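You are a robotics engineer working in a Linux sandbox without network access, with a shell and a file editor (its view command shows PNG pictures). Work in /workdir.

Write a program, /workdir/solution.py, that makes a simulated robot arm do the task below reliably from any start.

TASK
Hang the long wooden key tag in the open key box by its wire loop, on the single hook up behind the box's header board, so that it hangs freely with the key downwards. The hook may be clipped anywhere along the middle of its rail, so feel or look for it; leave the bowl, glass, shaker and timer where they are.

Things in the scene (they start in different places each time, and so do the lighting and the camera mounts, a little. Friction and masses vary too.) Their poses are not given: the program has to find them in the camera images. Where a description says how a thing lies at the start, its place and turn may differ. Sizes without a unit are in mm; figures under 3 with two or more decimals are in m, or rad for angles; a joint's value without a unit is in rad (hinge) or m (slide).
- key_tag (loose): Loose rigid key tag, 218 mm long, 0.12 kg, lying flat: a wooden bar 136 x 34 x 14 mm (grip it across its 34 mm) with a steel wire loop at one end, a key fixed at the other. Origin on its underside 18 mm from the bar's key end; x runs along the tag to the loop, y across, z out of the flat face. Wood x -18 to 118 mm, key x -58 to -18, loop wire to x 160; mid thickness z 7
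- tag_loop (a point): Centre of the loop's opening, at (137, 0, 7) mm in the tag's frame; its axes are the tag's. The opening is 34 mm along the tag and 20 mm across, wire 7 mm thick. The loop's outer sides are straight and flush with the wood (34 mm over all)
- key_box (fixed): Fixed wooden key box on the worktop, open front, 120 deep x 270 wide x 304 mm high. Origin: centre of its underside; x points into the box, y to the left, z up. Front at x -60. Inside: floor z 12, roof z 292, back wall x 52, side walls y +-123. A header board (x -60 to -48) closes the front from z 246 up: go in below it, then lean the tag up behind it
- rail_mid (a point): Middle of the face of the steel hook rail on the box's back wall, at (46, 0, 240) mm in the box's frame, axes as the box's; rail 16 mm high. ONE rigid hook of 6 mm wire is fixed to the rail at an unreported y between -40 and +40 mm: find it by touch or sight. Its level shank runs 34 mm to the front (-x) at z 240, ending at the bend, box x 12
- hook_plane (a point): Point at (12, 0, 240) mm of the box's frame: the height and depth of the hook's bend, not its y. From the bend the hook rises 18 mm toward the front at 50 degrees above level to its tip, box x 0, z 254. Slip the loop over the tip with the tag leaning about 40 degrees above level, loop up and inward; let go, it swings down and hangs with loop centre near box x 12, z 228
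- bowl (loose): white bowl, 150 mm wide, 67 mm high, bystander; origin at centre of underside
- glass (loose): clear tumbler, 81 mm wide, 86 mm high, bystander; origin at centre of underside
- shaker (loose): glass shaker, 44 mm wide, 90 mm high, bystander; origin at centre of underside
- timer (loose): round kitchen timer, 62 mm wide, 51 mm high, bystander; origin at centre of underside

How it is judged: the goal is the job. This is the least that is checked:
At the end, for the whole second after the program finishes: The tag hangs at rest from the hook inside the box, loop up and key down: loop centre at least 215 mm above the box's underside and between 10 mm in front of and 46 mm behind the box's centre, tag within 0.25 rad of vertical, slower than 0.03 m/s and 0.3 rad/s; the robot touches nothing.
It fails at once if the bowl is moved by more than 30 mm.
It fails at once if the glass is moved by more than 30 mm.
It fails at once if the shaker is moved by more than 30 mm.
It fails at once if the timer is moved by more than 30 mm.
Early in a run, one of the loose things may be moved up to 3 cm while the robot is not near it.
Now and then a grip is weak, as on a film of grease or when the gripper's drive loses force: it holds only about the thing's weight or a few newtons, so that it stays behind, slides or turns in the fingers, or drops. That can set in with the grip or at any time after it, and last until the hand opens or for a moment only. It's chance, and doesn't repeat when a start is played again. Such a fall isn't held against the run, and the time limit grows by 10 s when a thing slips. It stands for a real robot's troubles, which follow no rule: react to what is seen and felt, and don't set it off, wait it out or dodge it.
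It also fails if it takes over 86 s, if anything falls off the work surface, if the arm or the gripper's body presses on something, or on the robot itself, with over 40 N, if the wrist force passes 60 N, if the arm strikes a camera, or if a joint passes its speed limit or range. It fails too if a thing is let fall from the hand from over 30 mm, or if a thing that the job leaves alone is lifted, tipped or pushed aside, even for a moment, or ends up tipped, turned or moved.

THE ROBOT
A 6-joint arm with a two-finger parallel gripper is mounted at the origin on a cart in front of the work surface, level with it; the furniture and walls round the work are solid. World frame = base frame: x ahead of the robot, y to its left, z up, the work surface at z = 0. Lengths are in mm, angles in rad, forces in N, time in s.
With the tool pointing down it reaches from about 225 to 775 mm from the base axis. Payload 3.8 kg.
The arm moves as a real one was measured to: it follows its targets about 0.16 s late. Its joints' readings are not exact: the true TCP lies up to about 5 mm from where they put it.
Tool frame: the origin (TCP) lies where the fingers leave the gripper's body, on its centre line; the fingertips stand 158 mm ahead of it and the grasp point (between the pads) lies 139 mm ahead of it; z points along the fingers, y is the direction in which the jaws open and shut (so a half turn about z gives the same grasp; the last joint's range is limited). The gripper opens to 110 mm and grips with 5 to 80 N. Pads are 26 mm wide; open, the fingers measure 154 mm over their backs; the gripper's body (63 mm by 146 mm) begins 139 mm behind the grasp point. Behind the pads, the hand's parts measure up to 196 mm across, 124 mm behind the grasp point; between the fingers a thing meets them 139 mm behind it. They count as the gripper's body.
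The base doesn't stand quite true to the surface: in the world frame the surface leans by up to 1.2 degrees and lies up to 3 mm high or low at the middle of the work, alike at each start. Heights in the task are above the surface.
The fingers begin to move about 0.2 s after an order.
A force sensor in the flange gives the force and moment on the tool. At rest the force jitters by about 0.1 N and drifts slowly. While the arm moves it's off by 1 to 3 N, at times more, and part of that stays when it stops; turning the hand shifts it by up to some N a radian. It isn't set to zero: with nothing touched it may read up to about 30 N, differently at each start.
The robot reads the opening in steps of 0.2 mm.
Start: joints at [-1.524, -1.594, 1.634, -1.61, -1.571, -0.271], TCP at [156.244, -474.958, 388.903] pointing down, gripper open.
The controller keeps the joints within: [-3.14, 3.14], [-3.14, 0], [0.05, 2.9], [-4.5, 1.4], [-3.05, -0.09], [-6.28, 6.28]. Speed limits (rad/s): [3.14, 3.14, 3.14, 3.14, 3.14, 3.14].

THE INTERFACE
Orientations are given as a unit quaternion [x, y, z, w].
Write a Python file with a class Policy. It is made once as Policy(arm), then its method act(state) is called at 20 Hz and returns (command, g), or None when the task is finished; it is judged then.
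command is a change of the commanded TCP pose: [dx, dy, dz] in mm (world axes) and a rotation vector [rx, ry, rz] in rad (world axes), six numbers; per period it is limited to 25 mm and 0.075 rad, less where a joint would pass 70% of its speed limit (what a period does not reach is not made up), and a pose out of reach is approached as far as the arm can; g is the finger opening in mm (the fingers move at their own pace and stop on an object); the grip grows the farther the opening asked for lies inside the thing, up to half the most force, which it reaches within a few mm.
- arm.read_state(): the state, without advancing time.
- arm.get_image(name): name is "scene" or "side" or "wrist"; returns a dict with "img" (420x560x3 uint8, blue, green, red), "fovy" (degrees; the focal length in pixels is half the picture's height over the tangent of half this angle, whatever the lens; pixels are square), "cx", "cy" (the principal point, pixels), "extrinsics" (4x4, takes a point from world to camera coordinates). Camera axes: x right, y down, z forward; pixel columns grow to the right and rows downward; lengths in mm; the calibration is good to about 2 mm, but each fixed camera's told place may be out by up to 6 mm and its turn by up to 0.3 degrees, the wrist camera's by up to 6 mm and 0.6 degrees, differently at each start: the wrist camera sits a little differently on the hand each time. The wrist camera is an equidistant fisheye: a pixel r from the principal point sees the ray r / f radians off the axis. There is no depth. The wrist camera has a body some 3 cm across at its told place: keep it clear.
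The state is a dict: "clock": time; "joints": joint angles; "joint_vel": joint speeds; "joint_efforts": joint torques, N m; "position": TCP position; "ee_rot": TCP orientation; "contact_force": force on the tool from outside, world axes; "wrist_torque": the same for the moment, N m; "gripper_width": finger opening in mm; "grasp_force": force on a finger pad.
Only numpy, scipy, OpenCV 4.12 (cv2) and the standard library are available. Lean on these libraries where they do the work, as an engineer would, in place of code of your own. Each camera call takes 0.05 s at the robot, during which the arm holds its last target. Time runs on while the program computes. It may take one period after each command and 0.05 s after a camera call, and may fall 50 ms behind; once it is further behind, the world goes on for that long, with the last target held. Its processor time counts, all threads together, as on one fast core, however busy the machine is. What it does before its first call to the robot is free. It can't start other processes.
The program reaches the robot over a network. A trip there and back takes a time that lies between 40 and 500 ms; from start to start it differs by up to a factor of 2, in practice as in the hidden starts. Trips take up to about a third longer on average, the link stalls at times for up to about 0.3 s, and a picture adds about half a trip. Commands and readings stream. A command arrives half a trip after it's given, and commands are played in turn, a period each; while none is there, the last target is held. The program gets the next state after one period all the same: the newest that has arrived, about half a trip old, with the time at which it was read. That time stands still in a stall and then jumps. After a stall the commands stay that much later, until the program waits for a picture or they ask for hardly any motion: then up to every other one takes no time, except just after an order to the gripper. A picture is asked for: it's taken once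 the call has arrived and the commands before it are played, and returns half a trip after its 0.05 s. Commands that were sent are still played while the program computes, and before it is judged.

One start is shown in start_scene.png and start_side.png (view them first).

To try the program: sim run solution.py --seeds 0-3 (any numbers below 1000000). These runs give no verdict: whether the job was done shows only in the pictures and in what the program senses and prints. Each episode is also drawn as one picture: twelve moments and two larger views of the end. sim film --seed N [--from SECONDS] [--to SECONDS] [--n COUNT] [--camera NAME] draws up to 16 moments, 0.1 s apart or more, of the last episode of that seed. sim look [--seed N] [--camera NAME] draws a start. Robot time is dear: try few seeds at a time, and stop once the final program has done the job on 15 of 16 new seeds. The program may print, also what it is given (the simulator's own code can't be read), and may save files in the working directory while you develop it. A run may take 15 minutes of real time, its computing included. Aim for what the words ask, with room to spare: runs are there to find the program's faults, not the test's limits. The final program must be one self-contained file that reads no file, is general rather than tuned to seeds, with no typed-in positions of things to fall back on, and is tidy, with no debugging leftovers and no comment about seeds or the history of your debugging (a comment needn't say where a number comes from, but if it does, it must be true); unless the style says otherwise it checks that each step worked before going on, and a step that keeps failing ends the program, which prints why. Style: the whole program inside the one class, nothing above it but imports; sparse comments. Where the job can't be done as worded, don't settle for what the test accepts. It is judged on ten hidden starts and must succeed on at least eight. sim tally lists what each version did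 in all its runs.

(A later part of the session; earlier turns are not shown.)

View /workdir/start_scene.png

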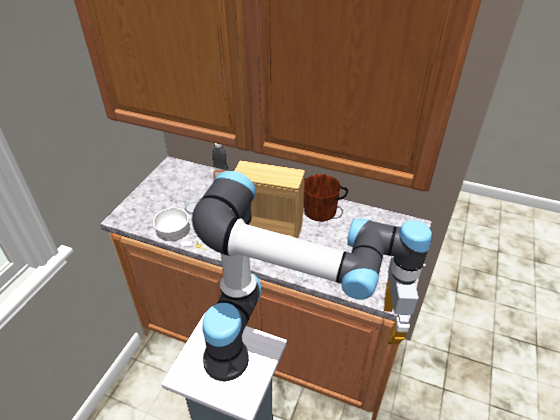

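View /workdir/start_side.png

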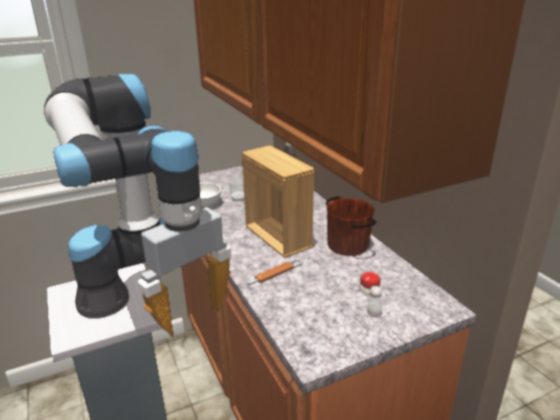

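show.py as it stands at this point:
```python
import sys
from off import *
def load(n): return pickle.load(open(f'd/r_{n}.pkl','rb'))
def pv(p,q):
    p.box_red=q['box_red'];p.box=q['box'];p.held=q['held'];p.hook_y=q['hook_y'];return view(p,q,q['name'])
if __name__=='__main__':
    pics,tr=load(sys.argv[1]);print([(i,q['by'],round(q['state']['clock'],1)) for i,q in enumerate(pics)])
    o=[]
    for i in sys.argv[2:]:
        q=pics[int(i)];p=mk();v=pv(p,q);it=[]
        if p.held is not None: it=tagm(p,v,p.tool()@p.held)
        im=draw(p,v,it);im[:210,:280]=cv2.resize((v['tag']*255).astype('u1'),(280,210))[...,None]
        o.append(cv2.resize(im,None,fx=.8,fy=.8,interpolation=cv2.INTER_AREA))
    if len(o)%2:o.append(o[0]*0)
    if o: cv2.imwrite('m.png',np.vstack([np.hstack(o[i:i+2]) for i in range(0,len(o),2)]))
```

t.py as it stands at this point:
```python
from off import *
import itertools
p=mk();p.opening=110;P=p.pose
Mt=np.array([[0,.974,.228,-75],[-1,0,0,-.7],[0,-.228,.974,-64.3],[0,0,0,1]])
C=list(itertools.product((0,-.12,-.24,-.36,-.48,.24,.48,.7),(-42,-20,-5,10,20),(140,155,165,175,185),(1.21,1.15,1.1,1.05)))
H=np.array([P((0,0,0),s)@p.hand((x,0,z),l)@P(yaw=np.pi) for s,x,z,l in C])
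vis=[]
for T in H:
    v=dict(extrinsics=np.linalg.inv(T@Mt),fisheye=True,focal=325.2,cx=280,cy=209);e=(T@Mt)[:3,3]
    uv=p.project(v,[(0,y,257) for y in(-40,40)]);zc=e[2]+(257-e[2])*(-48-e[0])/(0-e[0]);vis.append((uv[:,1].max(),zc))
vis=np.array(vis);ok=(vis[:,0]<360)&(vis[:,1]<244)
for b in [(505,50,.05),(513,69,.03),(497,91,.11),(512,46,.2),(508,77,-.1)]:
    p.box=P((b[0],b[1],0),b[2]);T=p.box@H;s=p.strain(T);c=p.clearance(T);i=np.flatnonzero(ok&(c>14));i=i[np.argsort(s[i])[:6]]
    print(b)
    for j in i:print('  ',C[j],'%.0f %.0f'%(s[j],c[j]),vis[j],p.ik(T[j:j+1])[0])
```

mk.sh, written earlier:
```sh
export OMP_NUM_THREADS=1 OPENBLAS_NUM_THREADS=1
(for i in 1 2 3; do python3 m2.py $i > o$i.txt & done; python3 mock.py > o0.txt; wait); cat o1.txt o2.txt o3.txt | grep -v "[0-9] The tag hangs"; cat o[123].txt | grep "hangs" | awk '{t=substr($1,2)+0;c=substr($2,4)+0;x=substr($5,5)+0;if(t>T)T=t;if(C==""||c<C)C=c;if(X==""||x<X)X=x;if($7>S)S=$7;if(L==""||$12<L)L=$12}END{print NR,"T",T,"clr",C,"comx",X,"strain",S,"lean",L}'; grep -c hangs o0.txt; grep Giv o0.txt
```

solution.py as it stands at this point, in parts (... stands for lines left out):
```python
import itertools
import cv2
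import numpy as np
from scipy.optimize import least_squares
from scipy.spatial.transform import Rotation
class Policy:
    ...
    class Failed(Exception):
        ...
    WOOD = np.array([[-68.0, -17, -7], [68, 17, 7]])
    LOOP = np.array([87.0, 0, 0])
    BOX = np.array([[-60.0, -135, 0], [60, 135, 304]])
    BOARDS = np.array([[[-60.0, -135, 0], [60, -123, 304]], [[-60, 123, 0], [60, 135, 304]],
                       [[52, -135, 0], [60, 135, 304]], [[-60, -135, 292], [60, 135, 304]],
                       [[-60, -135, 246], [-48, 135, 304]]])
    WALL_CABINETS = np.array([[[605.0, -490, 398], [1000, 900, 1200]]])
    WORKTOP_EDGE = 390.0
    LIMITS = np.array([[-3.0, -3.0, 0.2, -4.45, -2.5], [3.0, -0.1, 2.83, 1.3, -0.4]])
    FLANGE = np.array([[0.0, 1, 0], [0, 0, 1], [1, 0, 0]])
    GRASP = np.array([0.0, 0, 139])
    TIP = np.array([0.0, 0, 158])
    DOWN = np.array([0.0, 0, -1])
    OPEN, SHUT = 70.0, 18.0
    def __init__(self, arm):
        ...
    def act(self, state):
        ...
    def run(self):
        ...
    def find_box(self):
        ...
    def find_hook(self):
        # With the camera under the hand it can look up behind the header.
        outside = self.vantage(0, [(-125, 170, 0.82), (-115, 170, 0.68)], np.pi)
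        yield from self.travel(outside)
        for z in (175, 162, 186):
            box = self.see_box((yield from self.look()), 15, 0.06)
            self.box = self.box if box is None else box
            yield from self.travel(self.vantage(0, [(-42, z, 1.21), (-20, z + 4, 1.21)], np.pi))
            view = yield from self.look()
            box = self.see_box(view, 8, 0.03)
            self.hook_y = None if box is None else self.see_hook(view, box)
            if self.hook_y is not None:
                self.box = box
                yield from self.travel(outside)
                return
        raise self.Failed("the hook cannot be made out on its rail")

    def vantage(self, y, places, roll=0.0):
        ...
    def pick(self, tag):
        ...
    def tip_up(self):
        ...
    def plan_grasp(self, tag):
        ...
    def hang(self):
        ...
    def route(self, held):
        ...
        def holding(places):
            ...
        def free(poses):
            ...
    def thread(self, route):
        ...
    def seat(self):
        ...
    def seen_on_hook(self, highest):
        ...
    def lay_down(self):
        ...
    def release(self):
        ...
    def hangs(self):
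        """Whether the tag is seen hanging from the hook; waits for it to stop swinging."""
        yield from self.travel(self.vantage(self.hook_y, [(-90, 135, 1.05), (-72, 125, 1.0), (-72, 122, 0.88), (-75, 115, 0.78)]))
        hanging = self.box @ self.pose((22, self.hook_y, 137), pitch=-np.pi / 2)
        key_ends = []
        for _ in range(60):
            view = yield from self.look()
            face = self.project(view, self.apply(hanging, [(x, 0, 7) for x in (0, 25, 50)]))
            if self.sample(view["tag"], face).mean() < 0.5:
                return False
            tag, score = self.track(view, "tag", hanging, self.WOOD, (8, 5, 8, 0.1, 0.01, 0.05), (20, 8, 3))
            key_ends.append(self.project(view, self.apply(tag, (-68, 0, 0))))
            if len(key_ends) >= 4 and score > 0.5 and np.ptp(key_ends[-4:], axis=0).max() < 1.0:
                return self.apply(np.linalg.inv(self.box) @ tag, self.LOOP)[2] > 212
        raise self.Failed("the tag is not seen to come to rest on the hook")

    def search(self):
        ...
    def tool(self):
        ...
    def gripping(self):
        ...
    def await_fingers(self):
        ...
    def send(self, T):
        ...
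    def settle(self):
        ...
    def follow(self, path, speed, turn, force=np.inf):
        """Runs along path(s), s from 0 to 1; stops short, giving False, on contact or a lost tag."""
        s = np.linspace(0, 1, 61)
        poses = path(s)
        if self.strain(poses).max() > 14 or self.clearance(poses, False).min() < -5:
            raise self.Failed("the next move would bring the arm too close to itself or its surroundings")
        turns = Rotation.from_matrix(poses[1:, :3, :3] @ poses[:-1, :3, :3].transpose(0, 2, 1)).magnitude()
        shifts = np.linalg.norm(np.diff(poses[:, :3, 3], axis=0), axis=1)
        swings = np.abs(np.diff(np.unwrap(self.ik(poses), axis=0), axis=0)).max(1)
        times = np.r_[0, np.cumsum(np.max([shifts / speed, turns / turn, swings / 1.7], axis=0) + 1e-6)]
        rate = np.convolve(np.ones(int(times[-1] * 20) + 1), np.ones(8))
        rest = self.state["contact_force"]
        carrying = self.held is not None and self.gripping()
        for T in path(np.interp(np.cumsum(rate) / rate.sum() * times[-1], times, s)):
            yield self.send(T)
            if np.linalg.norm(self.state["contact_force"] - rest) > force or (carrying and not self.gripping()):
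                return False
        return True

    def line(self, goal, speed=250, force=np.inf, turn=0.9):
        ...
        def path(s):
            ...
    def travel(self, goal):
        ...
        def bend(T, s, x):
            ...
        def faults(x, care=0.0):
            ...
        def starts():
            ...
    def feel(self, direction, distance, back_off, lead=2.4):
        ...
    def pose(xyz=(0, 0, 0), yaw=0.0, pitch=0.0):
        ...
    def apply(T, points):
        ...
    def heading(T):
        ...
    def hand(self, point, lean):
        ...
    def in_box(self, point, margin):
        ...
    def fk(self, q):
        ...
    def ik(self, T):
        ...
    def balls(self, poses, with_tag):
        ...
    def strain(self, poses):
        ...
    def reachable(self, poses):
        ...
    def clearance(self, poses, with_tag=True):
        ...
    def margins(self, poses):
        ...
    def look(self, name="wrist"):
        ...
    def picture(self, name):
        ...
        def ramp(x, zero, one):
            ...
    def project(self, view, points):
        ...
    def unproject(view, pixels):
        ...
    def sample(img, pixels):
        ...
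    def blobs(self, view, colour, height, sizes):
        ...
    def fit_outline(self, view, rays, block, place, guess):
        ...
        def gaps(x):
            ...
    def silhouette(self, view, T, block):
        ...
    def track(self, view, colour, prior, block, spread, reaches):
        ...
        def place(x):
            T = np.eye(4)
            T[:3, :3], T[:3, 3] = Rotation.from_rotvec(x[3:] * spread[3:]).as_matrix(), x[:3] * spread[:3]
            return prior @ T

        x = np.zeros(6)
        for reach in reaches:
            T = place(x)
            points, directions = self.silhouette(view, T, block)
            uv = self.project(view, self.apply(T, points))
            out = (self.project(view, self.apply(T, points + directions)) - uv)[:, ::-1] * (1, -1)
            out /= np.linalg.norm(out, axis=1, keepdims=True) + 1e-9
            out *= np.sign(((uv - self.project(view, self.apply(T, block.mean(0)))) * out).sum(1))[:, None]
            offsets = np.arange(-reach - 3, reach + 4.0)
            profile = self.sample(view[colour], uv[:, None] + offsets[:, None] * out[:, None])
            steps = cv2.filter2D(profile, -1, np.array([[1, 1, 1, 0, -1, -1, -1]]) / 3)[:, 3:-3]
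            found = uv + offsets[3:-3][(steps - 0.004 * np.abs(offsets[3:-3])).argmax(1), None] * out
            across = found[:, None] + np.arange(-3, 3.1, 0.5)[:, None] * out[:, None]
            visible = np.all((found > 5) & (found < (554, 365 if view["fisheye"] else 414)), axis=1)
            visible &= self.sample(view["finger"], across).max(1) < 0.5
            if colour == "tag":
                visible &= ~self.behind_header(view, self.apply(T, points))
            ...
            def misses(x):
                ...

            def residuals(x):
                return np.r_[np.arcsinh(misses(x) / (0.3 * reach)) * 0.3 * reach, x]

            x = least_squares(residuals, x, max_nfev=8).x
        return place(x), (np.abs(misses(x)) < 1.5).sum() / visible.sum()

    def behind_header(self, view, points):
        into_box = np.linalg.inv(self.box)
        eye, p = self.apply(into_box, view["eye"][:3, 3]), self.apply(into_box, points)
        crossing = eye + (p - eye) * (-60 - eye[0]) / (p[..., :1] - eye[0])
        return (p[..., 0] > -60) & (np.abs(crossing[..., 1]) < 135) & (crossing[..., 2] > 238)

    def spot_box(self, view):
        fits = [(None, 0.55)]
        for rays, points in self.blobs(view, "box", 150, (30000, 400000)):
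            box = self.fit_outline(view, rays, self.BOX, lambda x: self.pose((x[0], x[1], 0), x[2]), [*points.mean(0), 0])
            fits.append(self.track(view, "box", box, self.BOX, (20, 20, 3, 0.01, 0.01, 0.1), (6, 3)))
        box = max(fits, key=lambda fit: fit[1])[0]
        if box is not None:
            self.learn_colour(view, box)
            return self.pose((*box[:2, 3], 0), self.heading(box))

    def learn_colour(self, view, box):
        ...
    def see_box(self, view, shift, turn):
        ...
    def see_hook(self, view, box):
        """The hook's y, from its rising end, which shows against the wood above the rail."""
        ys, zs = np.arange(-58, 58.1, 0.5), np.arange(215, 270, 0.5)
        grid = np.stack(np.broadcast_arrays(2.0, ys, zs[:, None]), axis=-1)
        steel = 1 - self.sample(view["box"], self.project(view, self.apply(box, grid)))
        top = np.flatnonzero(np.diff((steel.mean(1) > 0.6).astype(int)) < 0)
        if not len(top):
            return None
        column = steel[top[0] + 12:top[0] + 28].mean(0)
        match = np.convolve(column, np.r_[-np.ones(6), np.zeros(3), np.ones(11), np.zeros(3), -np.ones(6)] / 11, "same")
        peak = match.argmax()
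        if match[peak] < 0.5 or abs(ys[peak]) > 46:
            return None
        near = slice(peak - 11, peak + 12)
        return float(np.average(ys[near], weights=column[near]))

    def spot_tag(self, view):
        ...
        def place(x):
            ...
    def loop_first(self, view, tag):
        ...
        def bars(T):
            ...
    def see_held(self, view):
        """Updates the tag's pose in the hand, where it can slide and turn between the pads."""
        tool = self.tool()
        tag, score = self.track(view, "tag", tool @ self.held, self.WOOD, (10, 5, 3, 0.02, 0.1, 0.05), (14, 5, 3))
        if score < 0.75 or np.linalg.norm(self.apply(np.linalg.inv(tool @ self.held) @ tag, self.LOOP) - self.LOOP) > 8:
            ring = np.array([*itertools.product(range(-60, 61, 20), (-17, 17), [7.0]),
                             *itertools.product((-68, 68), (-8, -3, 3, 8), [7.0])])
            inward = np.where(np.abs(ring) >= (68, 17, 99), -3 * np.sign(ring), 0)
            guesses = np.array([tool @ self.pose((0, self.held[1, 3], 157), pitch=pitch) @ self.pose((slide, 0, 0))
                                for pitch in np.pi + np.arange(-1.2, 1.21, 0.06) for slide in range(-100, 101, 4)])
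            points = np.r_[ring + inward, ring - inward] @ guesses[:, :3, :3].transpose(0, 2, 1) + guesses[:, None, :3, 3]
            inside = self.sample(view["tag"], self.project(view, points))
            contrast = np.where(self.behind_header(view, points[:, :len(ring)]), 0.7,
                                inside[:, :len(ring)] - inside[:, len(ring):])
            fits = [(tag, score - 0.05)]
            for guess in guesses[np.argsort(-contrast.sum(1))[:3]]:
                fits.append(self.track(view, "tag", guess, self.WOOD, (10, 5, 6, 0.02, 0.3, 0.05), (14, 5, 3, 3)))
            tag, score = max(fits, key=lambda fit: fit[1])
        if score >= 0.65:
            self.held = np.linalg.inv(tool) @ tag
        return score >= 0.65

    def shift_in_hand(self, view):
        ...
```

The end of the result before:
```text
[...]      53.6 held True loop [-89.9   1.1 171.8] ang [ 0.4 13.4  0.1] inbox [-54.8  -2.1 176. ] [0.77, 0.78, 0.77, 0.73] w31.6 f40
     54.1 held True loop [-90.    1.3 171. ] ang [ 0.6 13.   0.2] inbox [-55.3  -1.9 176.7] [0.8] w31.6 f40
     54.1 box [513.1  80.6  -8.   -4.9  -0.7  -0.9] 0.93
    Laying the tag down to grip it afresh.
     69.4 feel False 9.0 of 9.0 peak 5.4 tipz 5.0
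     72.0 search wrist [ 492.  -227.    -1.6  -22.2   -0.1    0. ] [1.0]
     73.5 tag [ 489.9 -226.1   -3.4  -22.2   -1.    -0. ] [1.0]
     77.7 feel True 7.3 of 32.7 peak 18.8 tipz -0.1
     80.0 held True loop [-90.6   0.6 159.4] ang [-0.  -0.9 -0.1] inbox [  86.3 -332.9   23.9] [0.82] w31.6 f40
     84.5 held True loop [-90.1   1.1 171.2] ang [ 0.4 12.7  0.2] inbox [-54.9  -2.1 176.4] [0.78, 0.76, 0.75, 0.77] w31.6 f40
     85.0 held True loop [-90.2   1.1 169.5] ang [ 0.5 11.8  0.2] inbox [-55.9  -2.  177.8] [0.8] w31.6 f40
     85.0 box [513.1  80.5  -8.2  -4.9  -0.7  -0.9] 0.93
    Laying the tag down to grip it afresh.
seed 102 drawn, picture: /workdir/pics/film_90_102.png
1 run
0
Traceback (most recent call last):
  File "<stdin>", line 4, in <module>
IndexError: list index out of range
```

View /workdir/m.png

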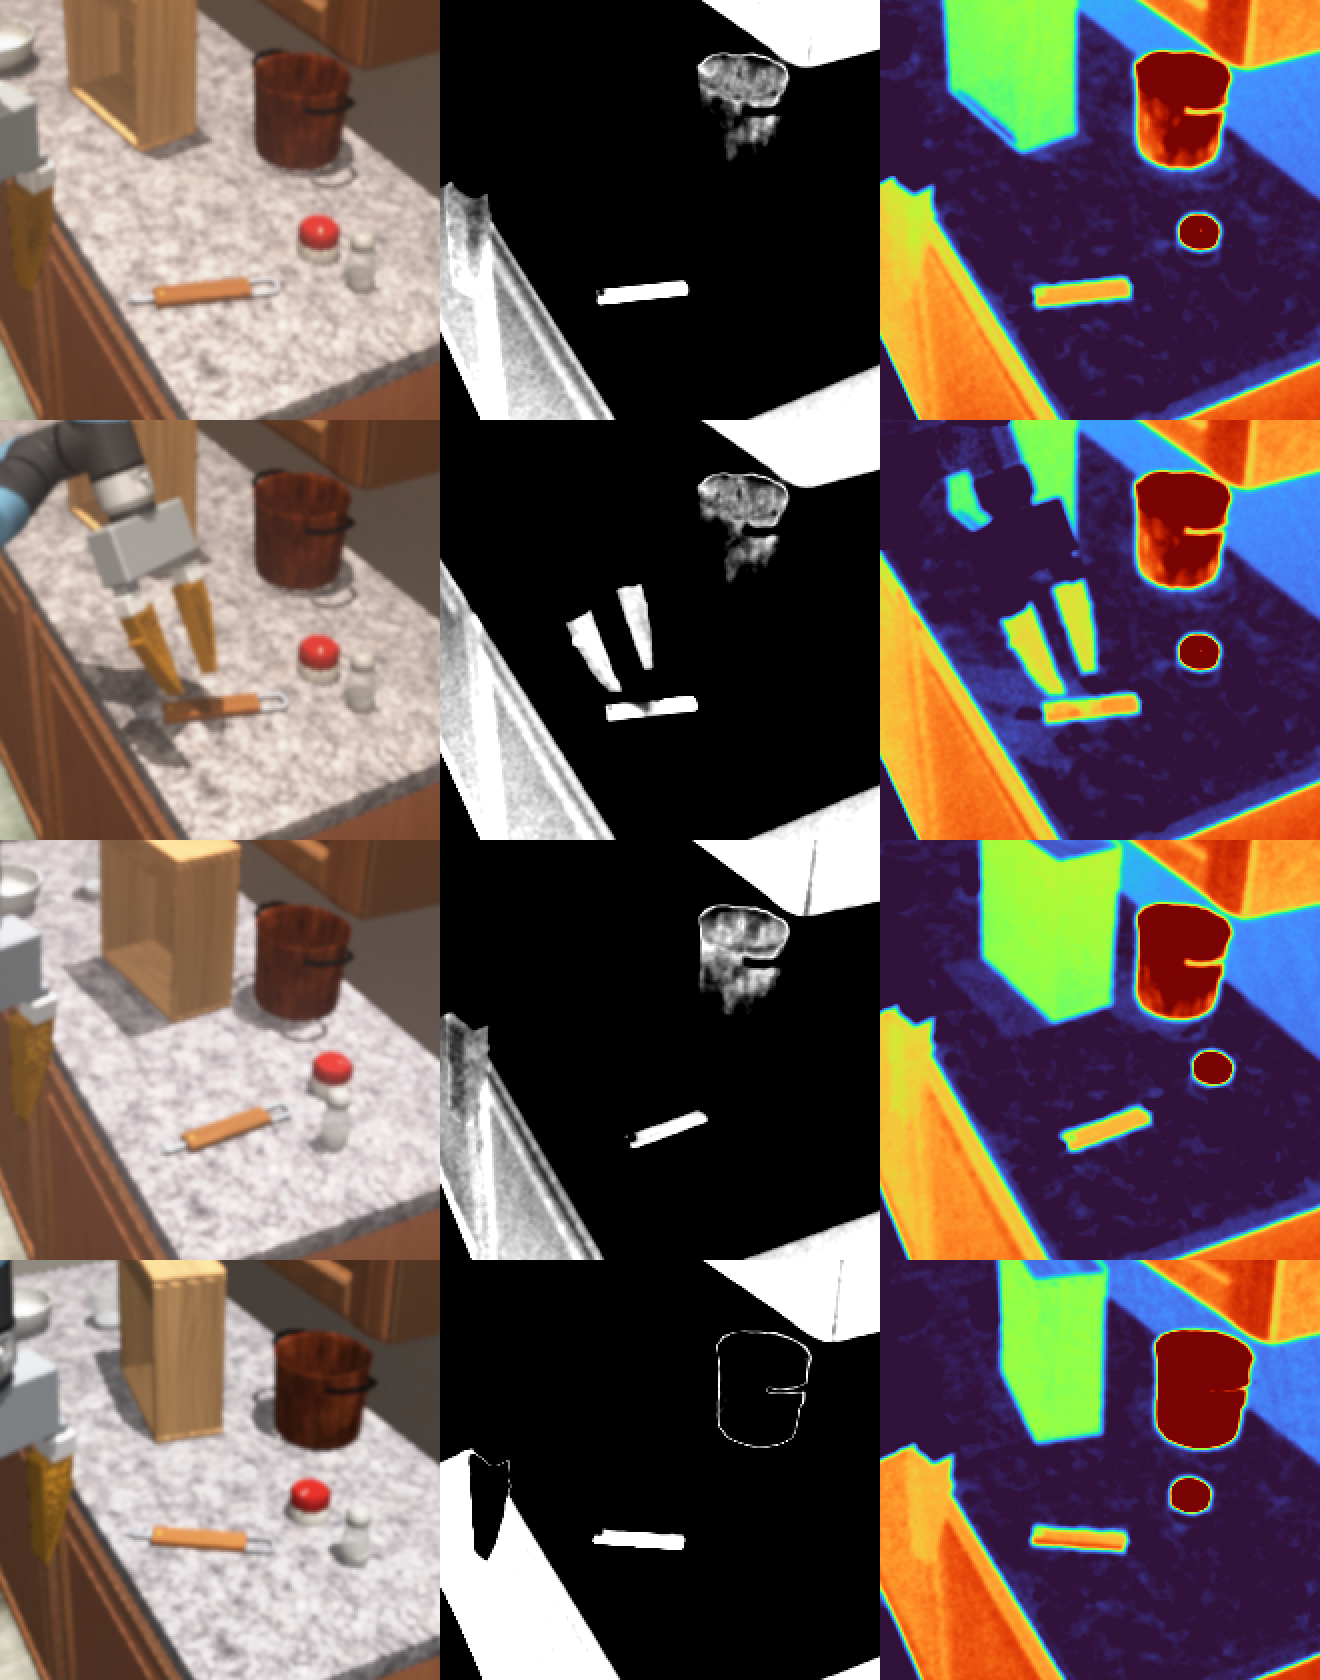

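```bash
cd /workdir; python3 show.py 508_77 2 3 5 6
```

View /workdir/m.png

```text
[(0, 'find_box', 0.2), (1, 'act', 0.7), (2, 'find_hook', 4.1), (3, 'find_hook', 6.5), (4, 'pick', 12.3), (5, 'pick', 19.0), (6, 'hang', 23.4), (7, 'hang', 23.9), (8, 'search', 41.3), (9, 'pick', 42.9), (10, 'pick', 49.4), (11, 'hang', 53.6), (12, 'hang', 54.1), (13, 'search', 72.0), (14, 'pick', 73.5), (15, 'pick', 80.0)]
```

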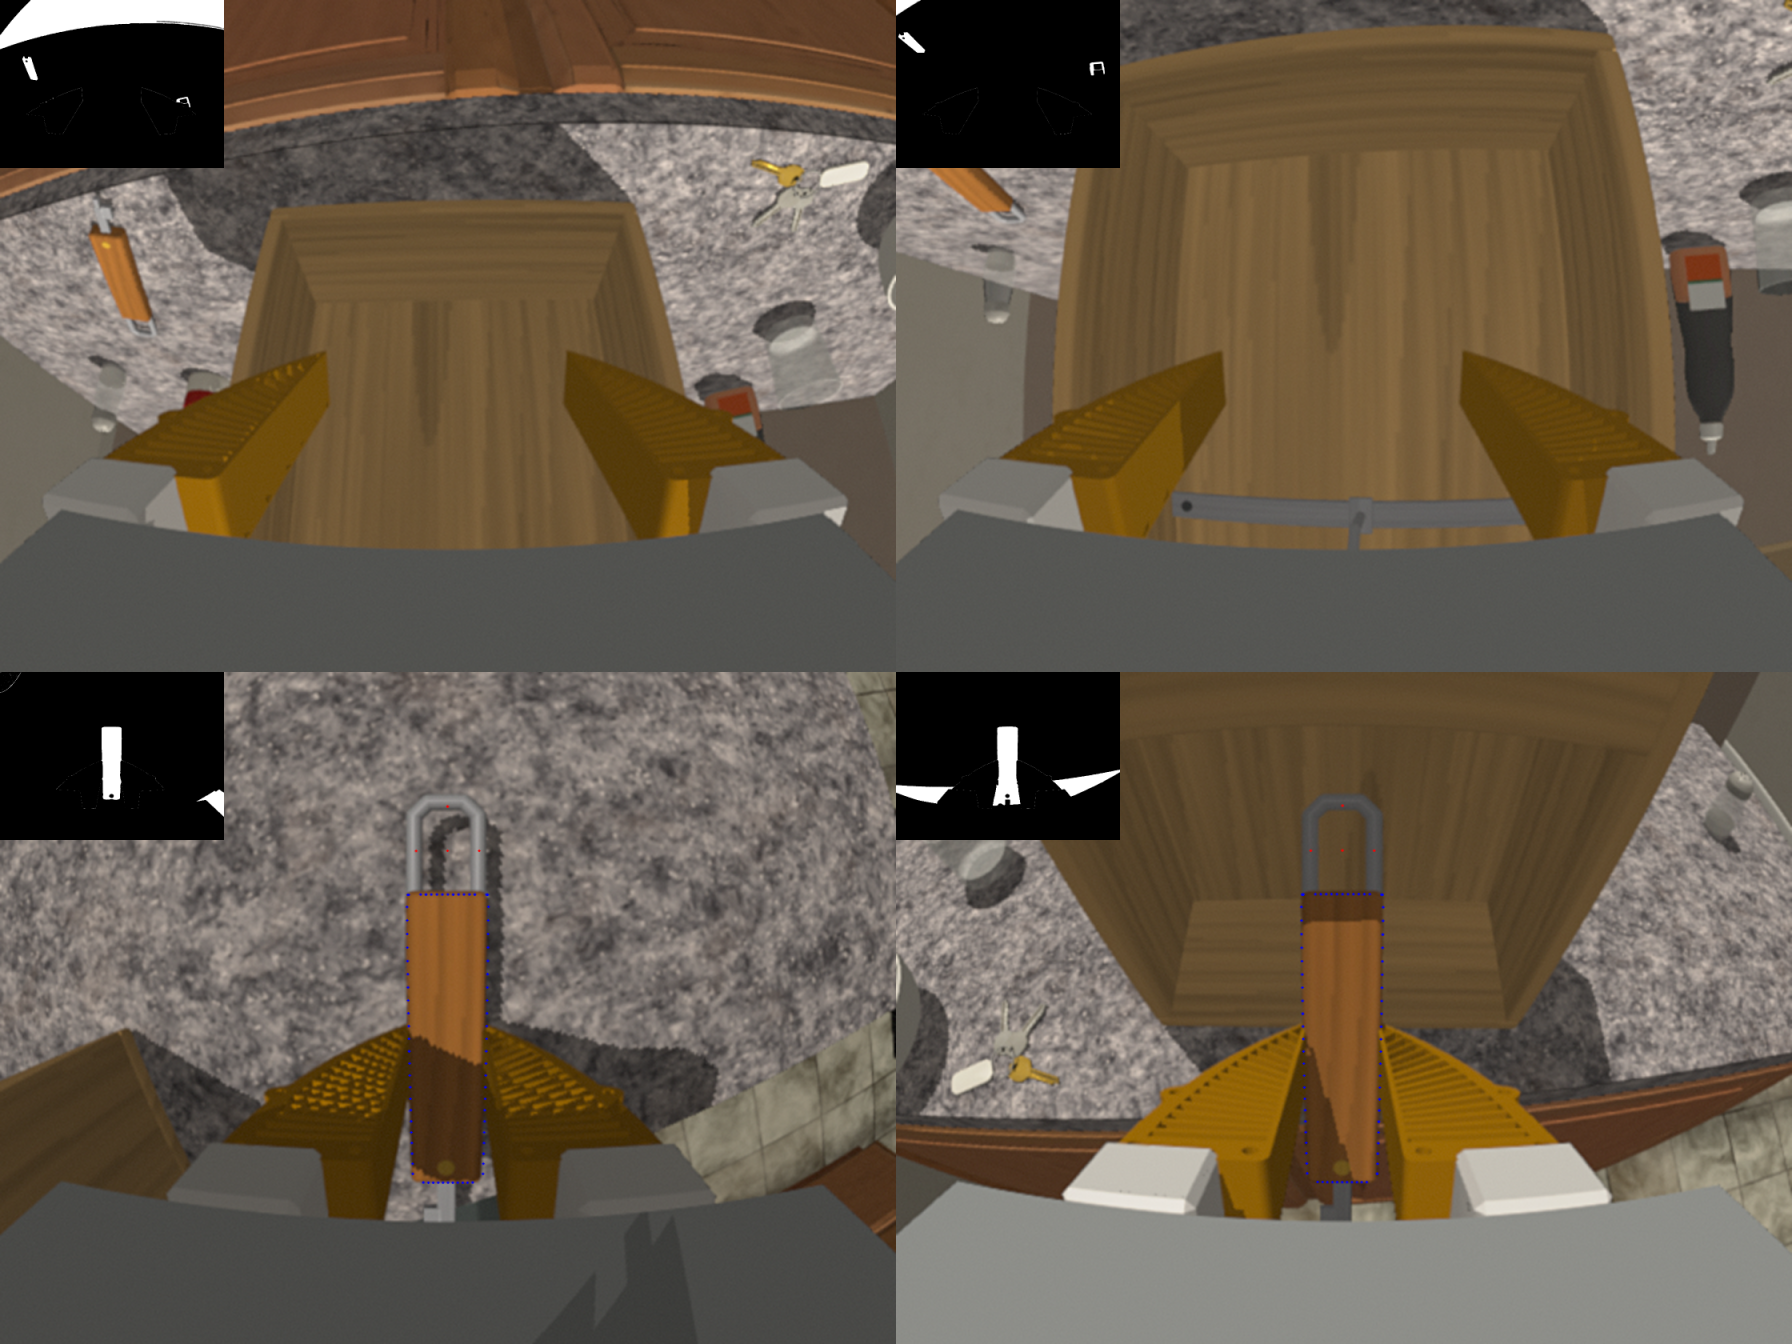

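```bash
cd /workdir; python3 - <<'E'
s=open('solution.py').read()
def rep(a,b):
    global s
    assert s.count(a)==1,a
    s=s.replace(a,b)
a=s.index('    def behind_header(self'); b=s.index('    def spot_box(self')
s=s[:a]+'''    def obscured(self, view, points):
        """Which points lie behind the header, or in front of the cupboard doors, which have the tag's colour."""
        def crossing(eye, p, axis, value):
            return eye + (p - eye) * (value - eye[axis]) / (p[..., axis, None] - eye[axis])

        eye, into_box = view["eye"][:3, 3], np.linalg.inv(self.box)
        p = self.apply(into_box, points)
        front = crossing(self.apply(into_box, eye), p, 0, -60)
        header = (p[..., 0] > -60) & (np.abs(front[..., 1]) < 135) & (front[..., 2] > 238)
        doors = (crossing(eye, points, 2, 0)[..., 0] < self.WORKTOP_EDGE) & (points[..., 0] > eye[0] - 10)
        return header | doors

'''+s[b:]
s=s.replace("self.behind_header(","self.obscured(")
rep('365 if view["fisheye"]','345 if view["fisheye"]')
rep("for z in (175, 162, 186):","for z in (184, 174, 188):")
rep("[(-42, z, 1.21), (-20, z + 4, 1.21)]","[(-55, z + 12, 1.29), (-42, z, 1.21), (-20, z, 1.21)]")
rep('''        column = steel[top[0] + 12:top[0] + 28].mean(0)
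''','''        rows = steel[top[0] + 10:top[0] + 26]
        rows = rows[rows.mean(1) < 0.45]
        if len(rows) < 4:
            return None
        column = rows.mean(0)
''')
rep("self.strain(poses).max() > 14","self.strain(poses).max() > 20")
open('solution.py','w').write(s)
E
cat > t.py <<'E'
from show import *
import glob
for f in sorted(glob.glob('d/r_*')):
 pics,tr=pickle.load(open(f,'rb'));o=[]
 q=[q for q in pics if q['by']=='find_hook'][-1];p=mk();v=pv(p,q);B=p.see_box(v,8,.03);h=p.see_hook(v,B)
 for q in pics:
    if q['held'] is not None and q['by'] in('hang','thread') and '508' not in f or ('508' in f and q['by']=='hang' and abs(q['held'][2,0])<.05):
        p=mk();v=pv(p,q);o.append(round(float(p.shift_in_hand(v)),1))
 print(f,'hook %.1f was %.1f'%(h,pics[-1]['hook_y']),o)
E
python3 t.py; bash mk.sh; sim run dev.py --seeds 102-102 | cut -c1-190
```

```text
d/r_508_77.pkl hook -2.6 was -2.5 [5.0, 6.3]
d/r_587_146.pkl hook -24.5 was -24.5 [1.1, 2.1]
d/r_614_103.pkl hook 5.6 was 5.6 [2.5, 1.3]
d/r_617_84.pkl hook 38.4 was 38.5 [2.5, 1.3]
d/r_618_103.pkl hook 18.0 was 18.0 [1.1]
d/r_618_161.pkl hook 4.9 was 4.9 [0.7, 1.7, 2.8]
d/r_619_183.pkl hook -8.6 was -8.6 [1.3, 1.9]
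d/r_620_122.pkl hook -33.8 was -33.9 [0.8, 1.2]
d/r_621_87.pkl hook 3.7 was 3.7 [1.7, 1.8]
d/r_623_191.pkl hook 17.2 was 17.3 [2.8, 1.9, 0.6]
d/r_625_144.pkl hook 27.9 was 28.0 [1.9, 1.1]
d/r_627_133.pkl hook 38.3 was 38.4 [0.9, 1.5]
d/r_627_182.pkl hook -5.7 was -5.7 [1.0, 1.4, 3.6]
d/r_627_94.pkl hook 32.7 was 4.8 [0.9, 1.1, 3.2, 0.2, 2.0]
d/r_628_113.pkl hook -37.9 was -38.0 [3.0, 1.3, 1.7]
d/r_630_171.pkl hook -28.1 was -28.3 [2.0, 2.1, 3.6]
d/r_631_103.pkl hook 32.8 was 32.9 [4.1, 0.2, 2.7]
d/r_631_71.pkl hook -9.2 was -9.3 [3.7, 0.3, 1.9, 2.4]
d/r_635_110.pkl hook 3.9 was 3.9 [1.4, 4.7, 3.5]
T2.5 clr62 dq0.072 dr0.064 comx999 strain -47 q6 1.9 z99 lean 0 Giving up: the arm cannot get a view into the box| [512.56  46.31   0.21] [ 544.04 -355.29   -0.15] -40 cpu0.3
119 T 33.9 clr 12 comx 307 strain 15 lean 40
58
2 [-101.66   39.49    1.38    0.  ] x521 T17.4 clr22 dq0.085 dr0.064 comx487 strain -11 q6 3.0 z0 lean 0 Giving up: the tag lies where the hand cannot get at it|
2 [-91.99  27.91  -1.52   0.  ] x520 T18.7 clr22 dq0.085 dr0.065 comx463 strain 1 q6 3.2 z0 lean 0 Giving up: the tag lies where the hand cannot get at it|
seed 102: ran (37.98 s, 0.42 s of it while the program computed)
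  peaks (forces smoothed over 0.04 s; joint_speed as a share of its limit): {'wrist_N': 21.4, 'joint_speed': 0.54}
  printed:
      0.2 name 508_77 [508.3  77.2   0.   -5.5] [0.12, 0.99, 0.0, 0.0, 0.0]
      0.7 spot side [ 509.3 -229.8    4.1  -19.4    0.3   -0.4] [0.99]
      4.1 box [510.9  81.2 -10.1  -4.5  -0.4  -0.5] 0.94
      6.4 box [511.5  79.2  -7.8  -4.5  -0.7  -0.7] 0.89
      6.4 hook -2.7137444144009613
     12.3 tag [ 487.  -225.2   -3.   -22.2   -1.3    0.1] [0.86]
     16.6 feel True 7.4 of 32.4 peak 20.4 tipz -0.1
     19.0 held True loop [-91.    0.5 159.7] ang [-0.1 -0.6 -0.1] inbox [  82.4 -331.7   24.9] [0.84] w31.6 f40
     23.4 held True loop [-91.3   0.6 154.4] ang [-0.2 -6.4 -0.1] inbox [-65.3  -2.6 189.9] [1.0] w31.6 f40
     23.8 held True loop [-91.1   0.6 156.1] ang [-0.1 -7.5 -0. ] inbox [-64.3  -2.6 188.5] [0.98] w31.6 f40
     23.8 box [513.2  80.7  -8.   -4.9  -0.7  -0.8] 0.92
     26.5 held True loop [-88.9   0.7 161.3] ang [-0.1 -1.2 -0. ] inbox [-11.1  -2.7 259.2] [1.0] w31.6 f40
     32.2 feel True 9.9 of 24.9 peak 5.5 tipz 155.5
     32.2 thread True [1.9, 1.8, 1.3, 1.3, 1.3] lean 48
     36.6 hangs True 4 [1.0]
    The tag hangs on the hook.
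seed 102 drawn, picture: /workdir/pics/film_91_102.png
1 run
```

```bash
cd /workdir; for s in $(seq 200 247); do echo $s $(sim look --seed $s --camera side | cut -d' ' -f2); done > lk.txt; python3 - <<'E'
import cv2,numpy as np
o=[]
for l in open('lk.txt'):
    s,f=l.split();h=cv2.cvtColor(cv2.imread(f),cv2.COLOR_BGR2HSV)[170:270,205:330]
    m=(h[...,1]>90)&(h[...,0]>12)&(h[...,0]<25);o.append((np.nonzero(m[:60])[1].mean().round(),s))
print(sorted(o)[:5])
E
```

View /workdir/pics/film_91_102.png

```text
[(np.float64(58.0), '241'), (np.float64(63.0), '242'), (np.float64(67.0), '222'), (np.float64(68.0), '214'), (np.float64(68.0), '230')]
```

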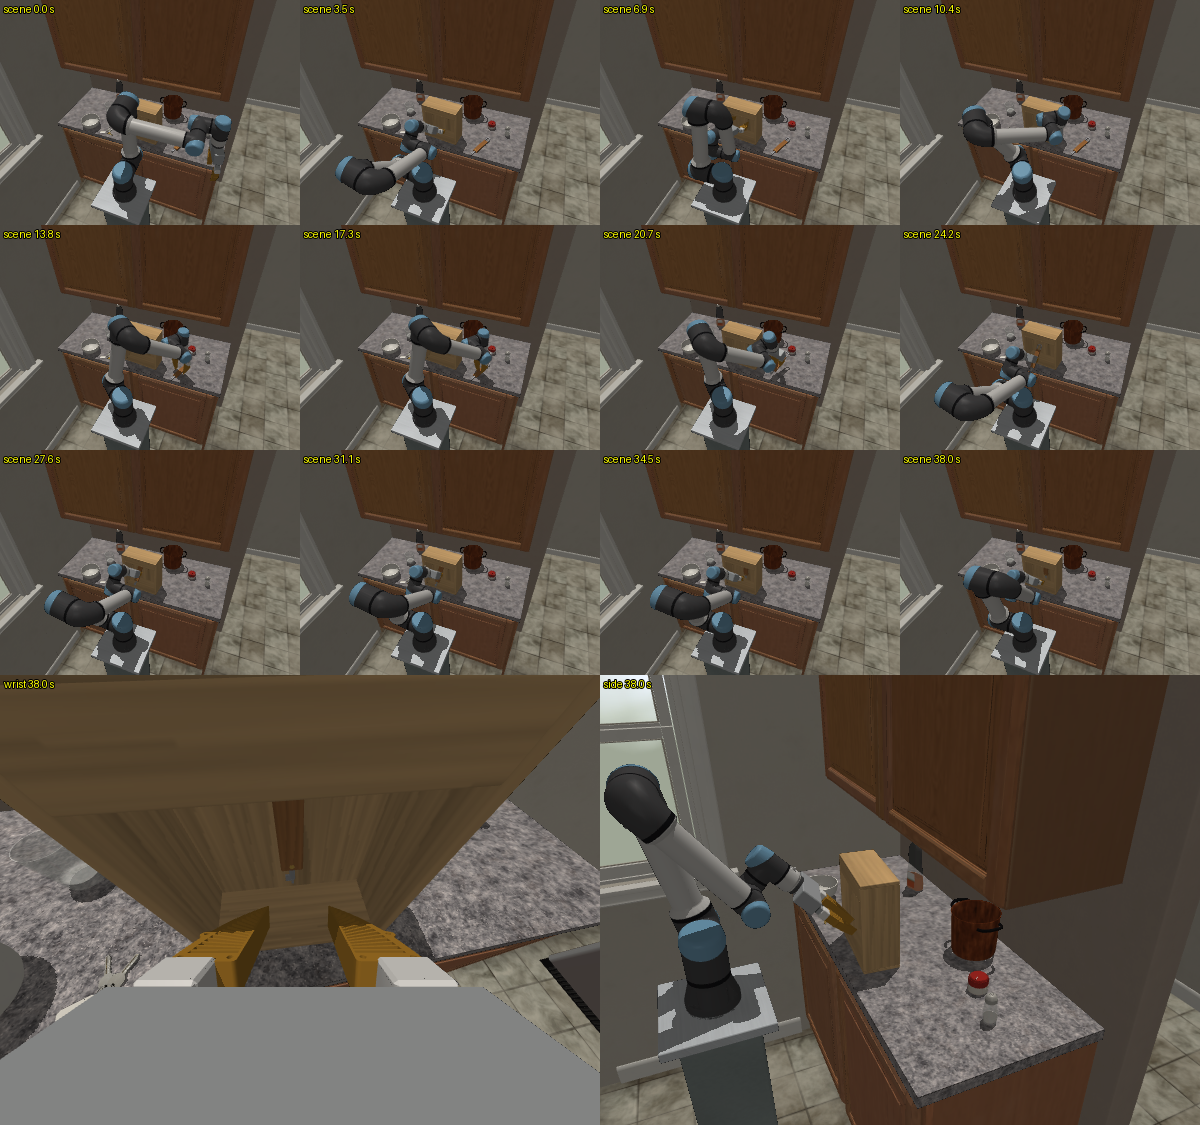

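```bash
cd /workdir; sed -i 's/for x in (0, 25, 50)/for x in (-25, 0, 25)/' solution.py; sim run dev.py --seeds 241-242 | cut -c1-190
```

```text
seed 241: ran (36.96 s, 0.46 s of it while the program computed)
  peaks (forces smoothed over 0.04 s; joint_speed as a share of its limit): {'wrist_N': 18.72, 'joint_speed': 0.54}
  printed:
      0.3 name 519_52 [518.8  52.    0.   -2.1] [1.0, 0.0]
      0.6 spot side [ 489.9 -351.5    3.9  -36.7   -0.2   -0.4] [1.0]
      4.0 box [526.1  43.3  -1.7  -1.8  -0.4  -0.5] 1.0
      6.4 box [523.1  42.7   0.4  -1.8  -0.5  -0.7] 0.9
      6.4 hook 1.7281993666260915
     11.6 tag [ 465.3 -345.3    0.4  -37.8   -0.3   -0. ] [0.94]
     15.6 feel True 6.1 of 28.7 peak 17.4 tipz 1.0
     17.8 held True loop [-91.2   0.3 155.4] ang [ 0.2 -0.9  0. ] inbox [  25.1 -440.8   19.9] [0.97] w31.6 f40
     21.8 held True loop [-92.4   0.3 158. ] ang [0.1 0.5 0. ] inbox [-59.6   1.8 184.5] [1.0] w30.2 f40
     21.8 box [520.1  44.3  -7.4  -1.7  -0.9  -0.4] 0.93
     24.6 held True loop [-90.4   0.4 156.8] ang [ 0.2 -0.5  0. ] inbox [-11.5   1.8 263.7] [1.0] w30.2 f40
     30.9 feel True 12.5 of 28.0 peak 7.1 tipz 156.9
     30.9 thread True [1.1, 1.8, 1.2, 1.6, 0.8] lean 46
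     35.5 hangs True 4 [1.0]
    The tag hangs on the hook.
seed 242: ran (40.1 s, 0.4 s of it while the program computed)
  peaks (forces smoothed over 0.04 s; joint_speed as a share of its limit): {'wrist_N': 17.4, 'joint_speed': 0.54}
  printed:
      0.2 name 611_179 [610.6 179.1   0.   -9.1] [1.0, 0.0, 0.14]
      0.6 spot side [ 502.7 -324.6    3.7  -33.7    0.    -0.4] [1.0]
      4.4 box [604.8 168.   -6.6  -8.6  -0.5  -0.2] 1.0
      6.3 box [605.5 167.7  -6.8  -8.5  -0.8  -0.4] 0.89
      6.3 hook -14.862033594885698
     11.0 tag [ 502.  -312.1    2.7  -36.    -0.3    0. ] [1.0]
     14.9 feel True 6.0 of 26.4 peak 16.8 tipz 1.0
     17.1 held True loop [-91.2   2.5 154. ] ang [-0.5 -0.7  0.1] inbox [  47.6 -528.    29.4] [0.86] w31.6 f40
     23.0 held True loop [-91.3   2.6 152.1] ang [-0.4 -1.4  0. ] inbox [-73.5 -14.7 186.9] [0.83] w31.6 f40
     23.0 box [609.5 172.1  -2.   -9.   -1.   -0.7] 0.9
     26.1 held True loop [-90.    2.4 152. ] ang [-0.6 -2.  -0.2] inbox [-14.3 -15.  263.3] [1.0] w31.6 f40
     33.4 feel True 11.7 of 22.3 peak 9.5 tipz 135.8
     33.4 thread True [2.0, 2.0, 1.8, 2.1, 1.7] lean 77
     38.7 hangs True 7 [0.85]
    The tag hangs on the hook.
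seed 241 drawn, picture: /workdir/pics/film_93_241.png
seed 242 drawn, picture: /workdir/pics/film_93_242.png
2 run
```

```bash
cd /workdir; sim run solution.py --seeds 300-307
```

```text
seed 300: ran (38.2 s, 0.31 s of it while the program computed)
  peaks (forces smoothed over 0.04 s; joint_speed as a share of its limit): {'wrist_N': 16.19, 'joint_speed': 0.54}
  printed:
    The tag hangs on the hook.
seed 301: ran (40.22 s, 0.28 s of it while the program computed)
  peaks (forces smoothed over 0.04 s; joint_speed as a share of its limit): {'wrist_N': 20.59, 'joint_speed': 0.53}
  printed:
    The tag hangs on the hook.
seed 302: ran (36.39 s, 0.42 s of it while the program computed)
  peaks (forces smoothed over 0.04 s; joint_speed as a share of its limit): {'wrist_N': 17.69, 'joint_speed': 0.53}
  printed:
    The tag hangs on the hook.
seed 303: ran (51.84 s, 0.68 s of it while the program computed)
  peaks (forces smoothed over 0.04 s; joint_speed as a share of its limit): {'wrist_N': 14.98, 'joint_speed': 0.54}
  printed:
    The grip on the tag is not sound.
    The tag hangs on the hook.
seed 304: ran (40.08 s, 0.28 s of it while the program computed)
  peaks (forces smoothed over 0.04 s; joint_speed as a share of its limit): {'wrist_N': 15.17, 'joint_speed': 0.54}
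  printed:
    The tag hangs on the hook.
seed 305: ran (40.68 s, 0.22 s of it while the program computed)
  peaks (forces smoothed over 0.04 s; joint_speed as a share of its limit): {'wrist_N': 15.74, 'joint_speed': 0.53}
  printed:
    The tag hangs on the hook.
seed 306: ran (41.3 s, 0.17 s of it while the program computed)
  peaks (forces smoothed over 0.04 s; joint_speed as a share of its limit): {'wrist_N': 19.31, 'joint_speed': 0.54}
  printed:
    The tag hangs on the hook.
seed 307: ran (39.25 s, 0.51 s of it while the program computed)
  peaks (forces smoothed over 0.04 s; joint_speed as a share of its limit): {'wrist_N': 17.81, 'joint_speed': 0.52}
  printed:
    The tag hangs on the hook.
seed 300 drawn, picture: /workdir/pics/film_101_300.png
seed 301 drawn, picture: /workdir/pics/film_101_301.png
seed 302 drawn, picture: /workdir/pics/film_101_302.png
seed 303 drawn, picture: /workdir/pics/film_101_303.png
seed 304 drawn, picture: /workdir/pics/film_101_304.png
seed 305 drawn, picture: /workdir/pics/film_101_305.png
seed 306 drawn, picture: /workdir/pics/film_101_306.png
seed 307 drawn, picture: /workdir/pics/film_101_307.png
8 run
```

```bash
cd /workdir; sim run solution.py --seeds 308-315; python3 - <<'E'
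import cv2,numpy as np,glob
im=[]
for s in range(300,316):
    I=cv2.imread(glob.glob(f'pics/film_*_{s}.png')[0])
    im.append(cv2.putText(np.hstack([I[740:980,200:400],I[810:1050,830:1060]]),str(s),(5,20),0,.6,(0,255,0),2))
cv2.imwrite('m.png',np.vstack([np.hstack(im[i:i+4]) for i in range(0,16,4)]))
E
```

View /workdir/m.png

```text
seed 308: ran (39.18 s, 0.44 s of it while the program computed)
  peaks (forces smoothed over 0.04 s; joint_speed as a share of its limit): {'wrist_N': 13.14, 'joint_speed': 0.53}
  printed:
    The tag hangs on the hook.
seed 309: ran (37.89 s, 0.28 s of it while the program computed)
  peaks (forces smoothed over 0.04 s; joint_speed as a share of its limit): {'wrist_N': 9.96, 'joint_speed': 0.53}
  printed:
    The tag hangs on the hook.
seed 310: ran (38.48 s, 0.44 s of it while the program computed)
  peaks (forces smoothed over 0.04 s; joint_speed as a share of its limit): {'wrist_N': 14.39, 'joint_speed': 0.53}
  printed:
    The tag hangs on the hook.
seed 311: ran (38.1 s, 0.33 s of it while the program computed)
  peaks (forces smoothed over 0.04 s; joint_speed as a share of its limit): {'wrist_N': 15.72, 'joint_speed': 0.54}
  printed:
    The tag hangs on the hook.
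seed 312: ran (40.09 s, 0.42 s of it while the program computed)
  peaks (forces smoothed over 0.04 s; joint_speed as a share of its limit): {'wrist_N': 17.25, 'joint_speed': 0.54}
  printed:
    The tag hangs on the hook.
seed 313: ran (43.64 s, 0.42 s of it while the program computed)
  peaks (forces smoothed over 0.04 s; joint_speed as a share of its limit): {'wrist_N': 17.44, 'joint_speed': 0.53}
  printed:
    The tag hangs on the hook.
seed 314: ran (43.39 s, 0.62 s of it while the program computed)
  peaks (forces smoothed over 0.04 s; joint_speed as a share of its limit): {'wrist_N': 17.52, 'joint_speed': 0.53}
  printed:
    The tag hangs on the hook.
seed 315: ran (59.73 s, 0.97 s of it while the program computed)
  peaks (forces smoothed over 0.04 s; joint_speed as a share of its limit): {'wrist_N': 18.18, 'joint_speed': 0.52}
  printed:
    The grip on the tag is not sound.
    The tag hangs on the hook.
seed 308 drawn, picture: /workdir/pics/film_109_308.png
seed 309 drawn, picture: /workdir/pics/film_109_309.png
seed 310 drawn, picture: /workdir/pics/film_109_310.png
seed 311 drawn, picture: /workdir/pics/film_109_311.png
seed 312 drawn, picture: /workdir/pics/film_109_312.png
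seed 313 drawn, picture: /workdir/pics/film_109_313.png
seed 314 drawn, picture: /workdir/pics/film_109_314.png
seed 315 drawn, picture: /workdir/pics/film_109_315.png
8 run
```

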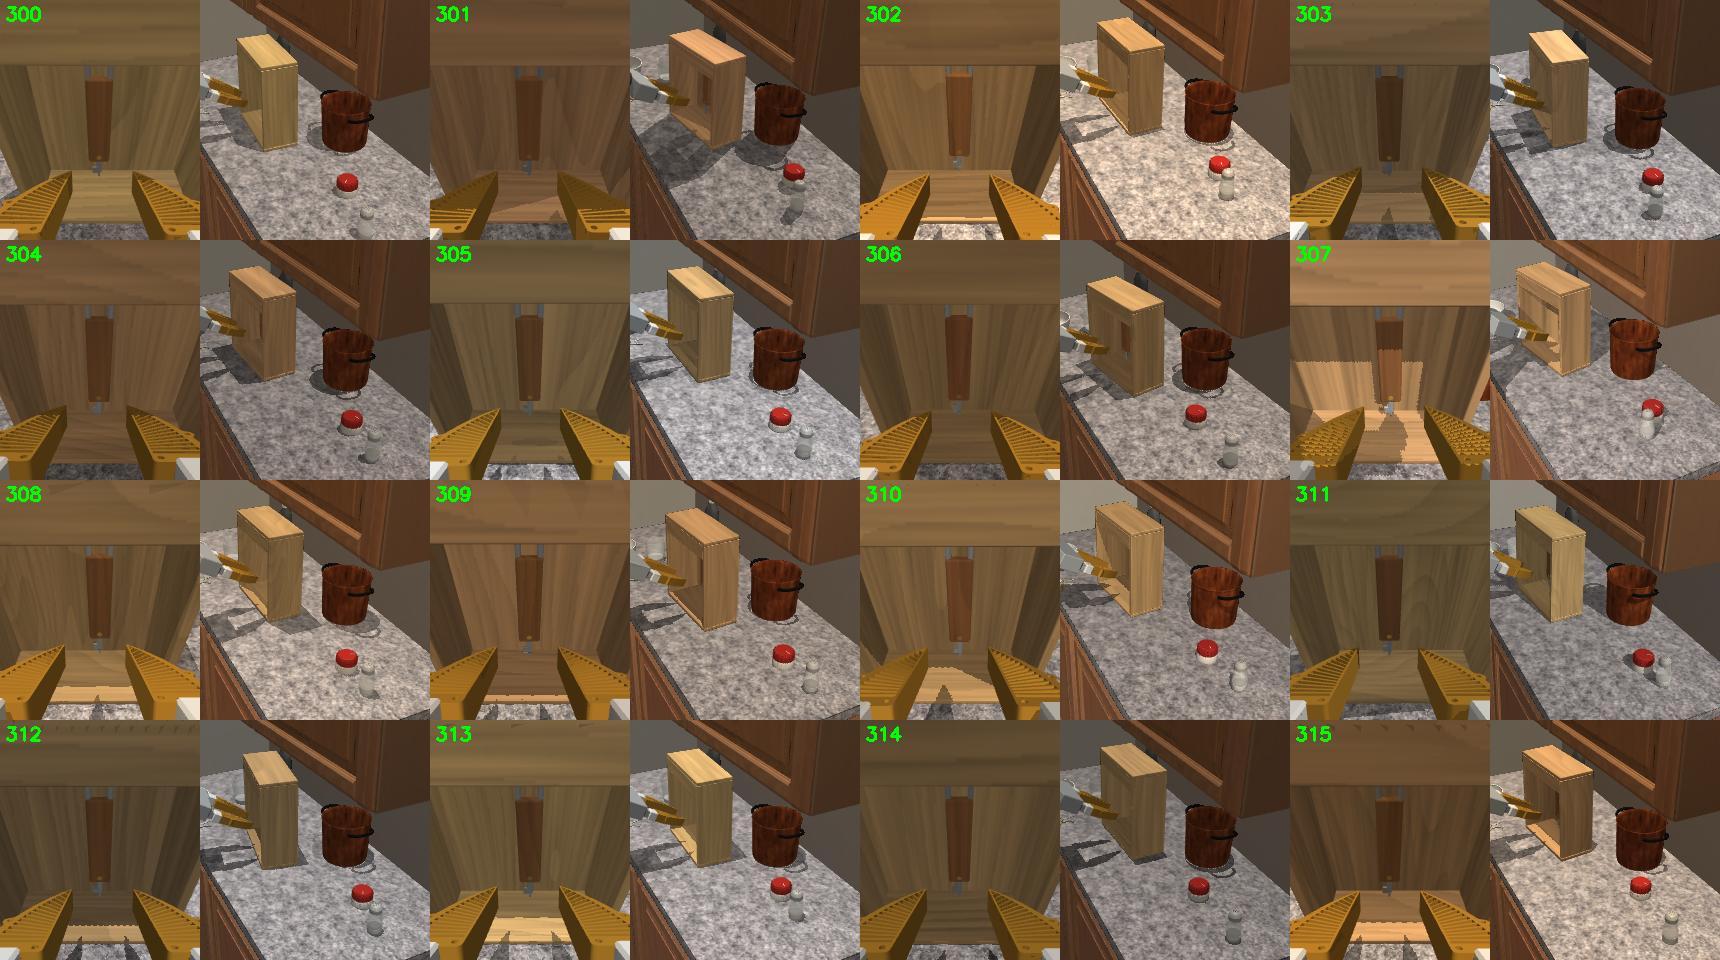

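```bash
cd /workdir; mkdir -p dev_files; mv base.py c.py dev.py inj.py k.py m2.py mk.sh mock.py off.py p?.py show.py t.py u.py v1.py o?.txt lk.txt poses.txt m.png m2.png d dev_files/; python3 - <<'E'
import ast,re
s=open('solution.py').read();t=ast.parse(s)
print([type(n).__name__ for n in t.body],len(s.splitlines()),'lines')
print('unused:',[f.name for f in t.body[-1].body if isinstance(f,ast.FunctionDef) and 'self.'+f.name not in s])
print(re.findall(r'open\(|pickle|seed',s))
E
grep -n "#" solution.py; sim tally
```

```text
['Import', 'Import', 'Import', 'ImportFrom', 'ImportFrom', 'ClassDef'] 777 lines
unused: ['__init__', 'act']
[]
15:    # The tag's frame here is at the middle of its wood, the box's at the centre of its underside.
35:        self.held = None  # the tag's pose in the hand
50:    # The job
78:        # With the camera under the hand it can look up behind the header.
261:                # A tag that hangs askew turns level in the fingers as it meets the worktop.
307:    # Motion
440:    # Geometry
499:        # Complex numbers are places in the arm's plane: outward and upward from the shoulder.
530:    # Sight
543:        # Log colour ratios, taken against the picture's greys, don't change in shadow.
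561:            # The fixed cameras blur the tag into the worktop and show the fingers in its colour.
version 1, p0.py: 2 runs, on seeds 0-1; peak wrist force 0 N, highest fall 0 mm, largest shift of a thing to be left alone 0 mm
version 2, p1.py: 2 runs, on seeds 0-1; peak wrist force 6 N, highest fall 0 mm, largest shift of a thing to be left alone 0 mm
version 3, p1.py: 2 runs, on seeds 0-1; peak wrist force 25 N, highest fall 0 mm, largest shift of a thing to be left alone 0 mm
version 4, p2.py: 3 runs, on seeds 0-2; peak wrist force 61 N, highest fall 0 mm, largest shift of a thing to be left alone 0 mm
version 5, dev.py: 6 runs, on seeds 0-2; peak wrist force 22 N, highest fall 2 mm, largest shift of a thing to be left alone 0 mm
version 6, dev.py: 16 runs, on seeds 8-9,14-26; peak wrist force 48 N, highest fall 2 mm, largest shift of a thing to be left alone 0 mm
version 7, inj.py: 3 runs, on seeds 0-2; peak wrist force 114 N, highest fall 12 mm, largest shift of a thing to be left alone 0 mm
version 8, solution.py: 6 runs, on seeds 100-105; peak wrist force 19 N, highest fall 1 mm, largest shift of a thing to be left alone 0 mm
version 9, p3.py: 49 runs, on seeds 102,200-247; peak wrist force 0 N, highest fall 0 mm, largest shift of a thing to be left alone 0 mm
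version 10, dev.py: 4 runs, on seeds 102,241-242; peak wrist force 22 N, highest fall 7 mm, largest shift of a thing to be left alone 0 mm
version 11, solution.py as it stands: 16 runs, on seeds 300-315; peak wrist force 21 N, highest fall 2 mm, largest shift of a thing to be left alone 0 mm
```

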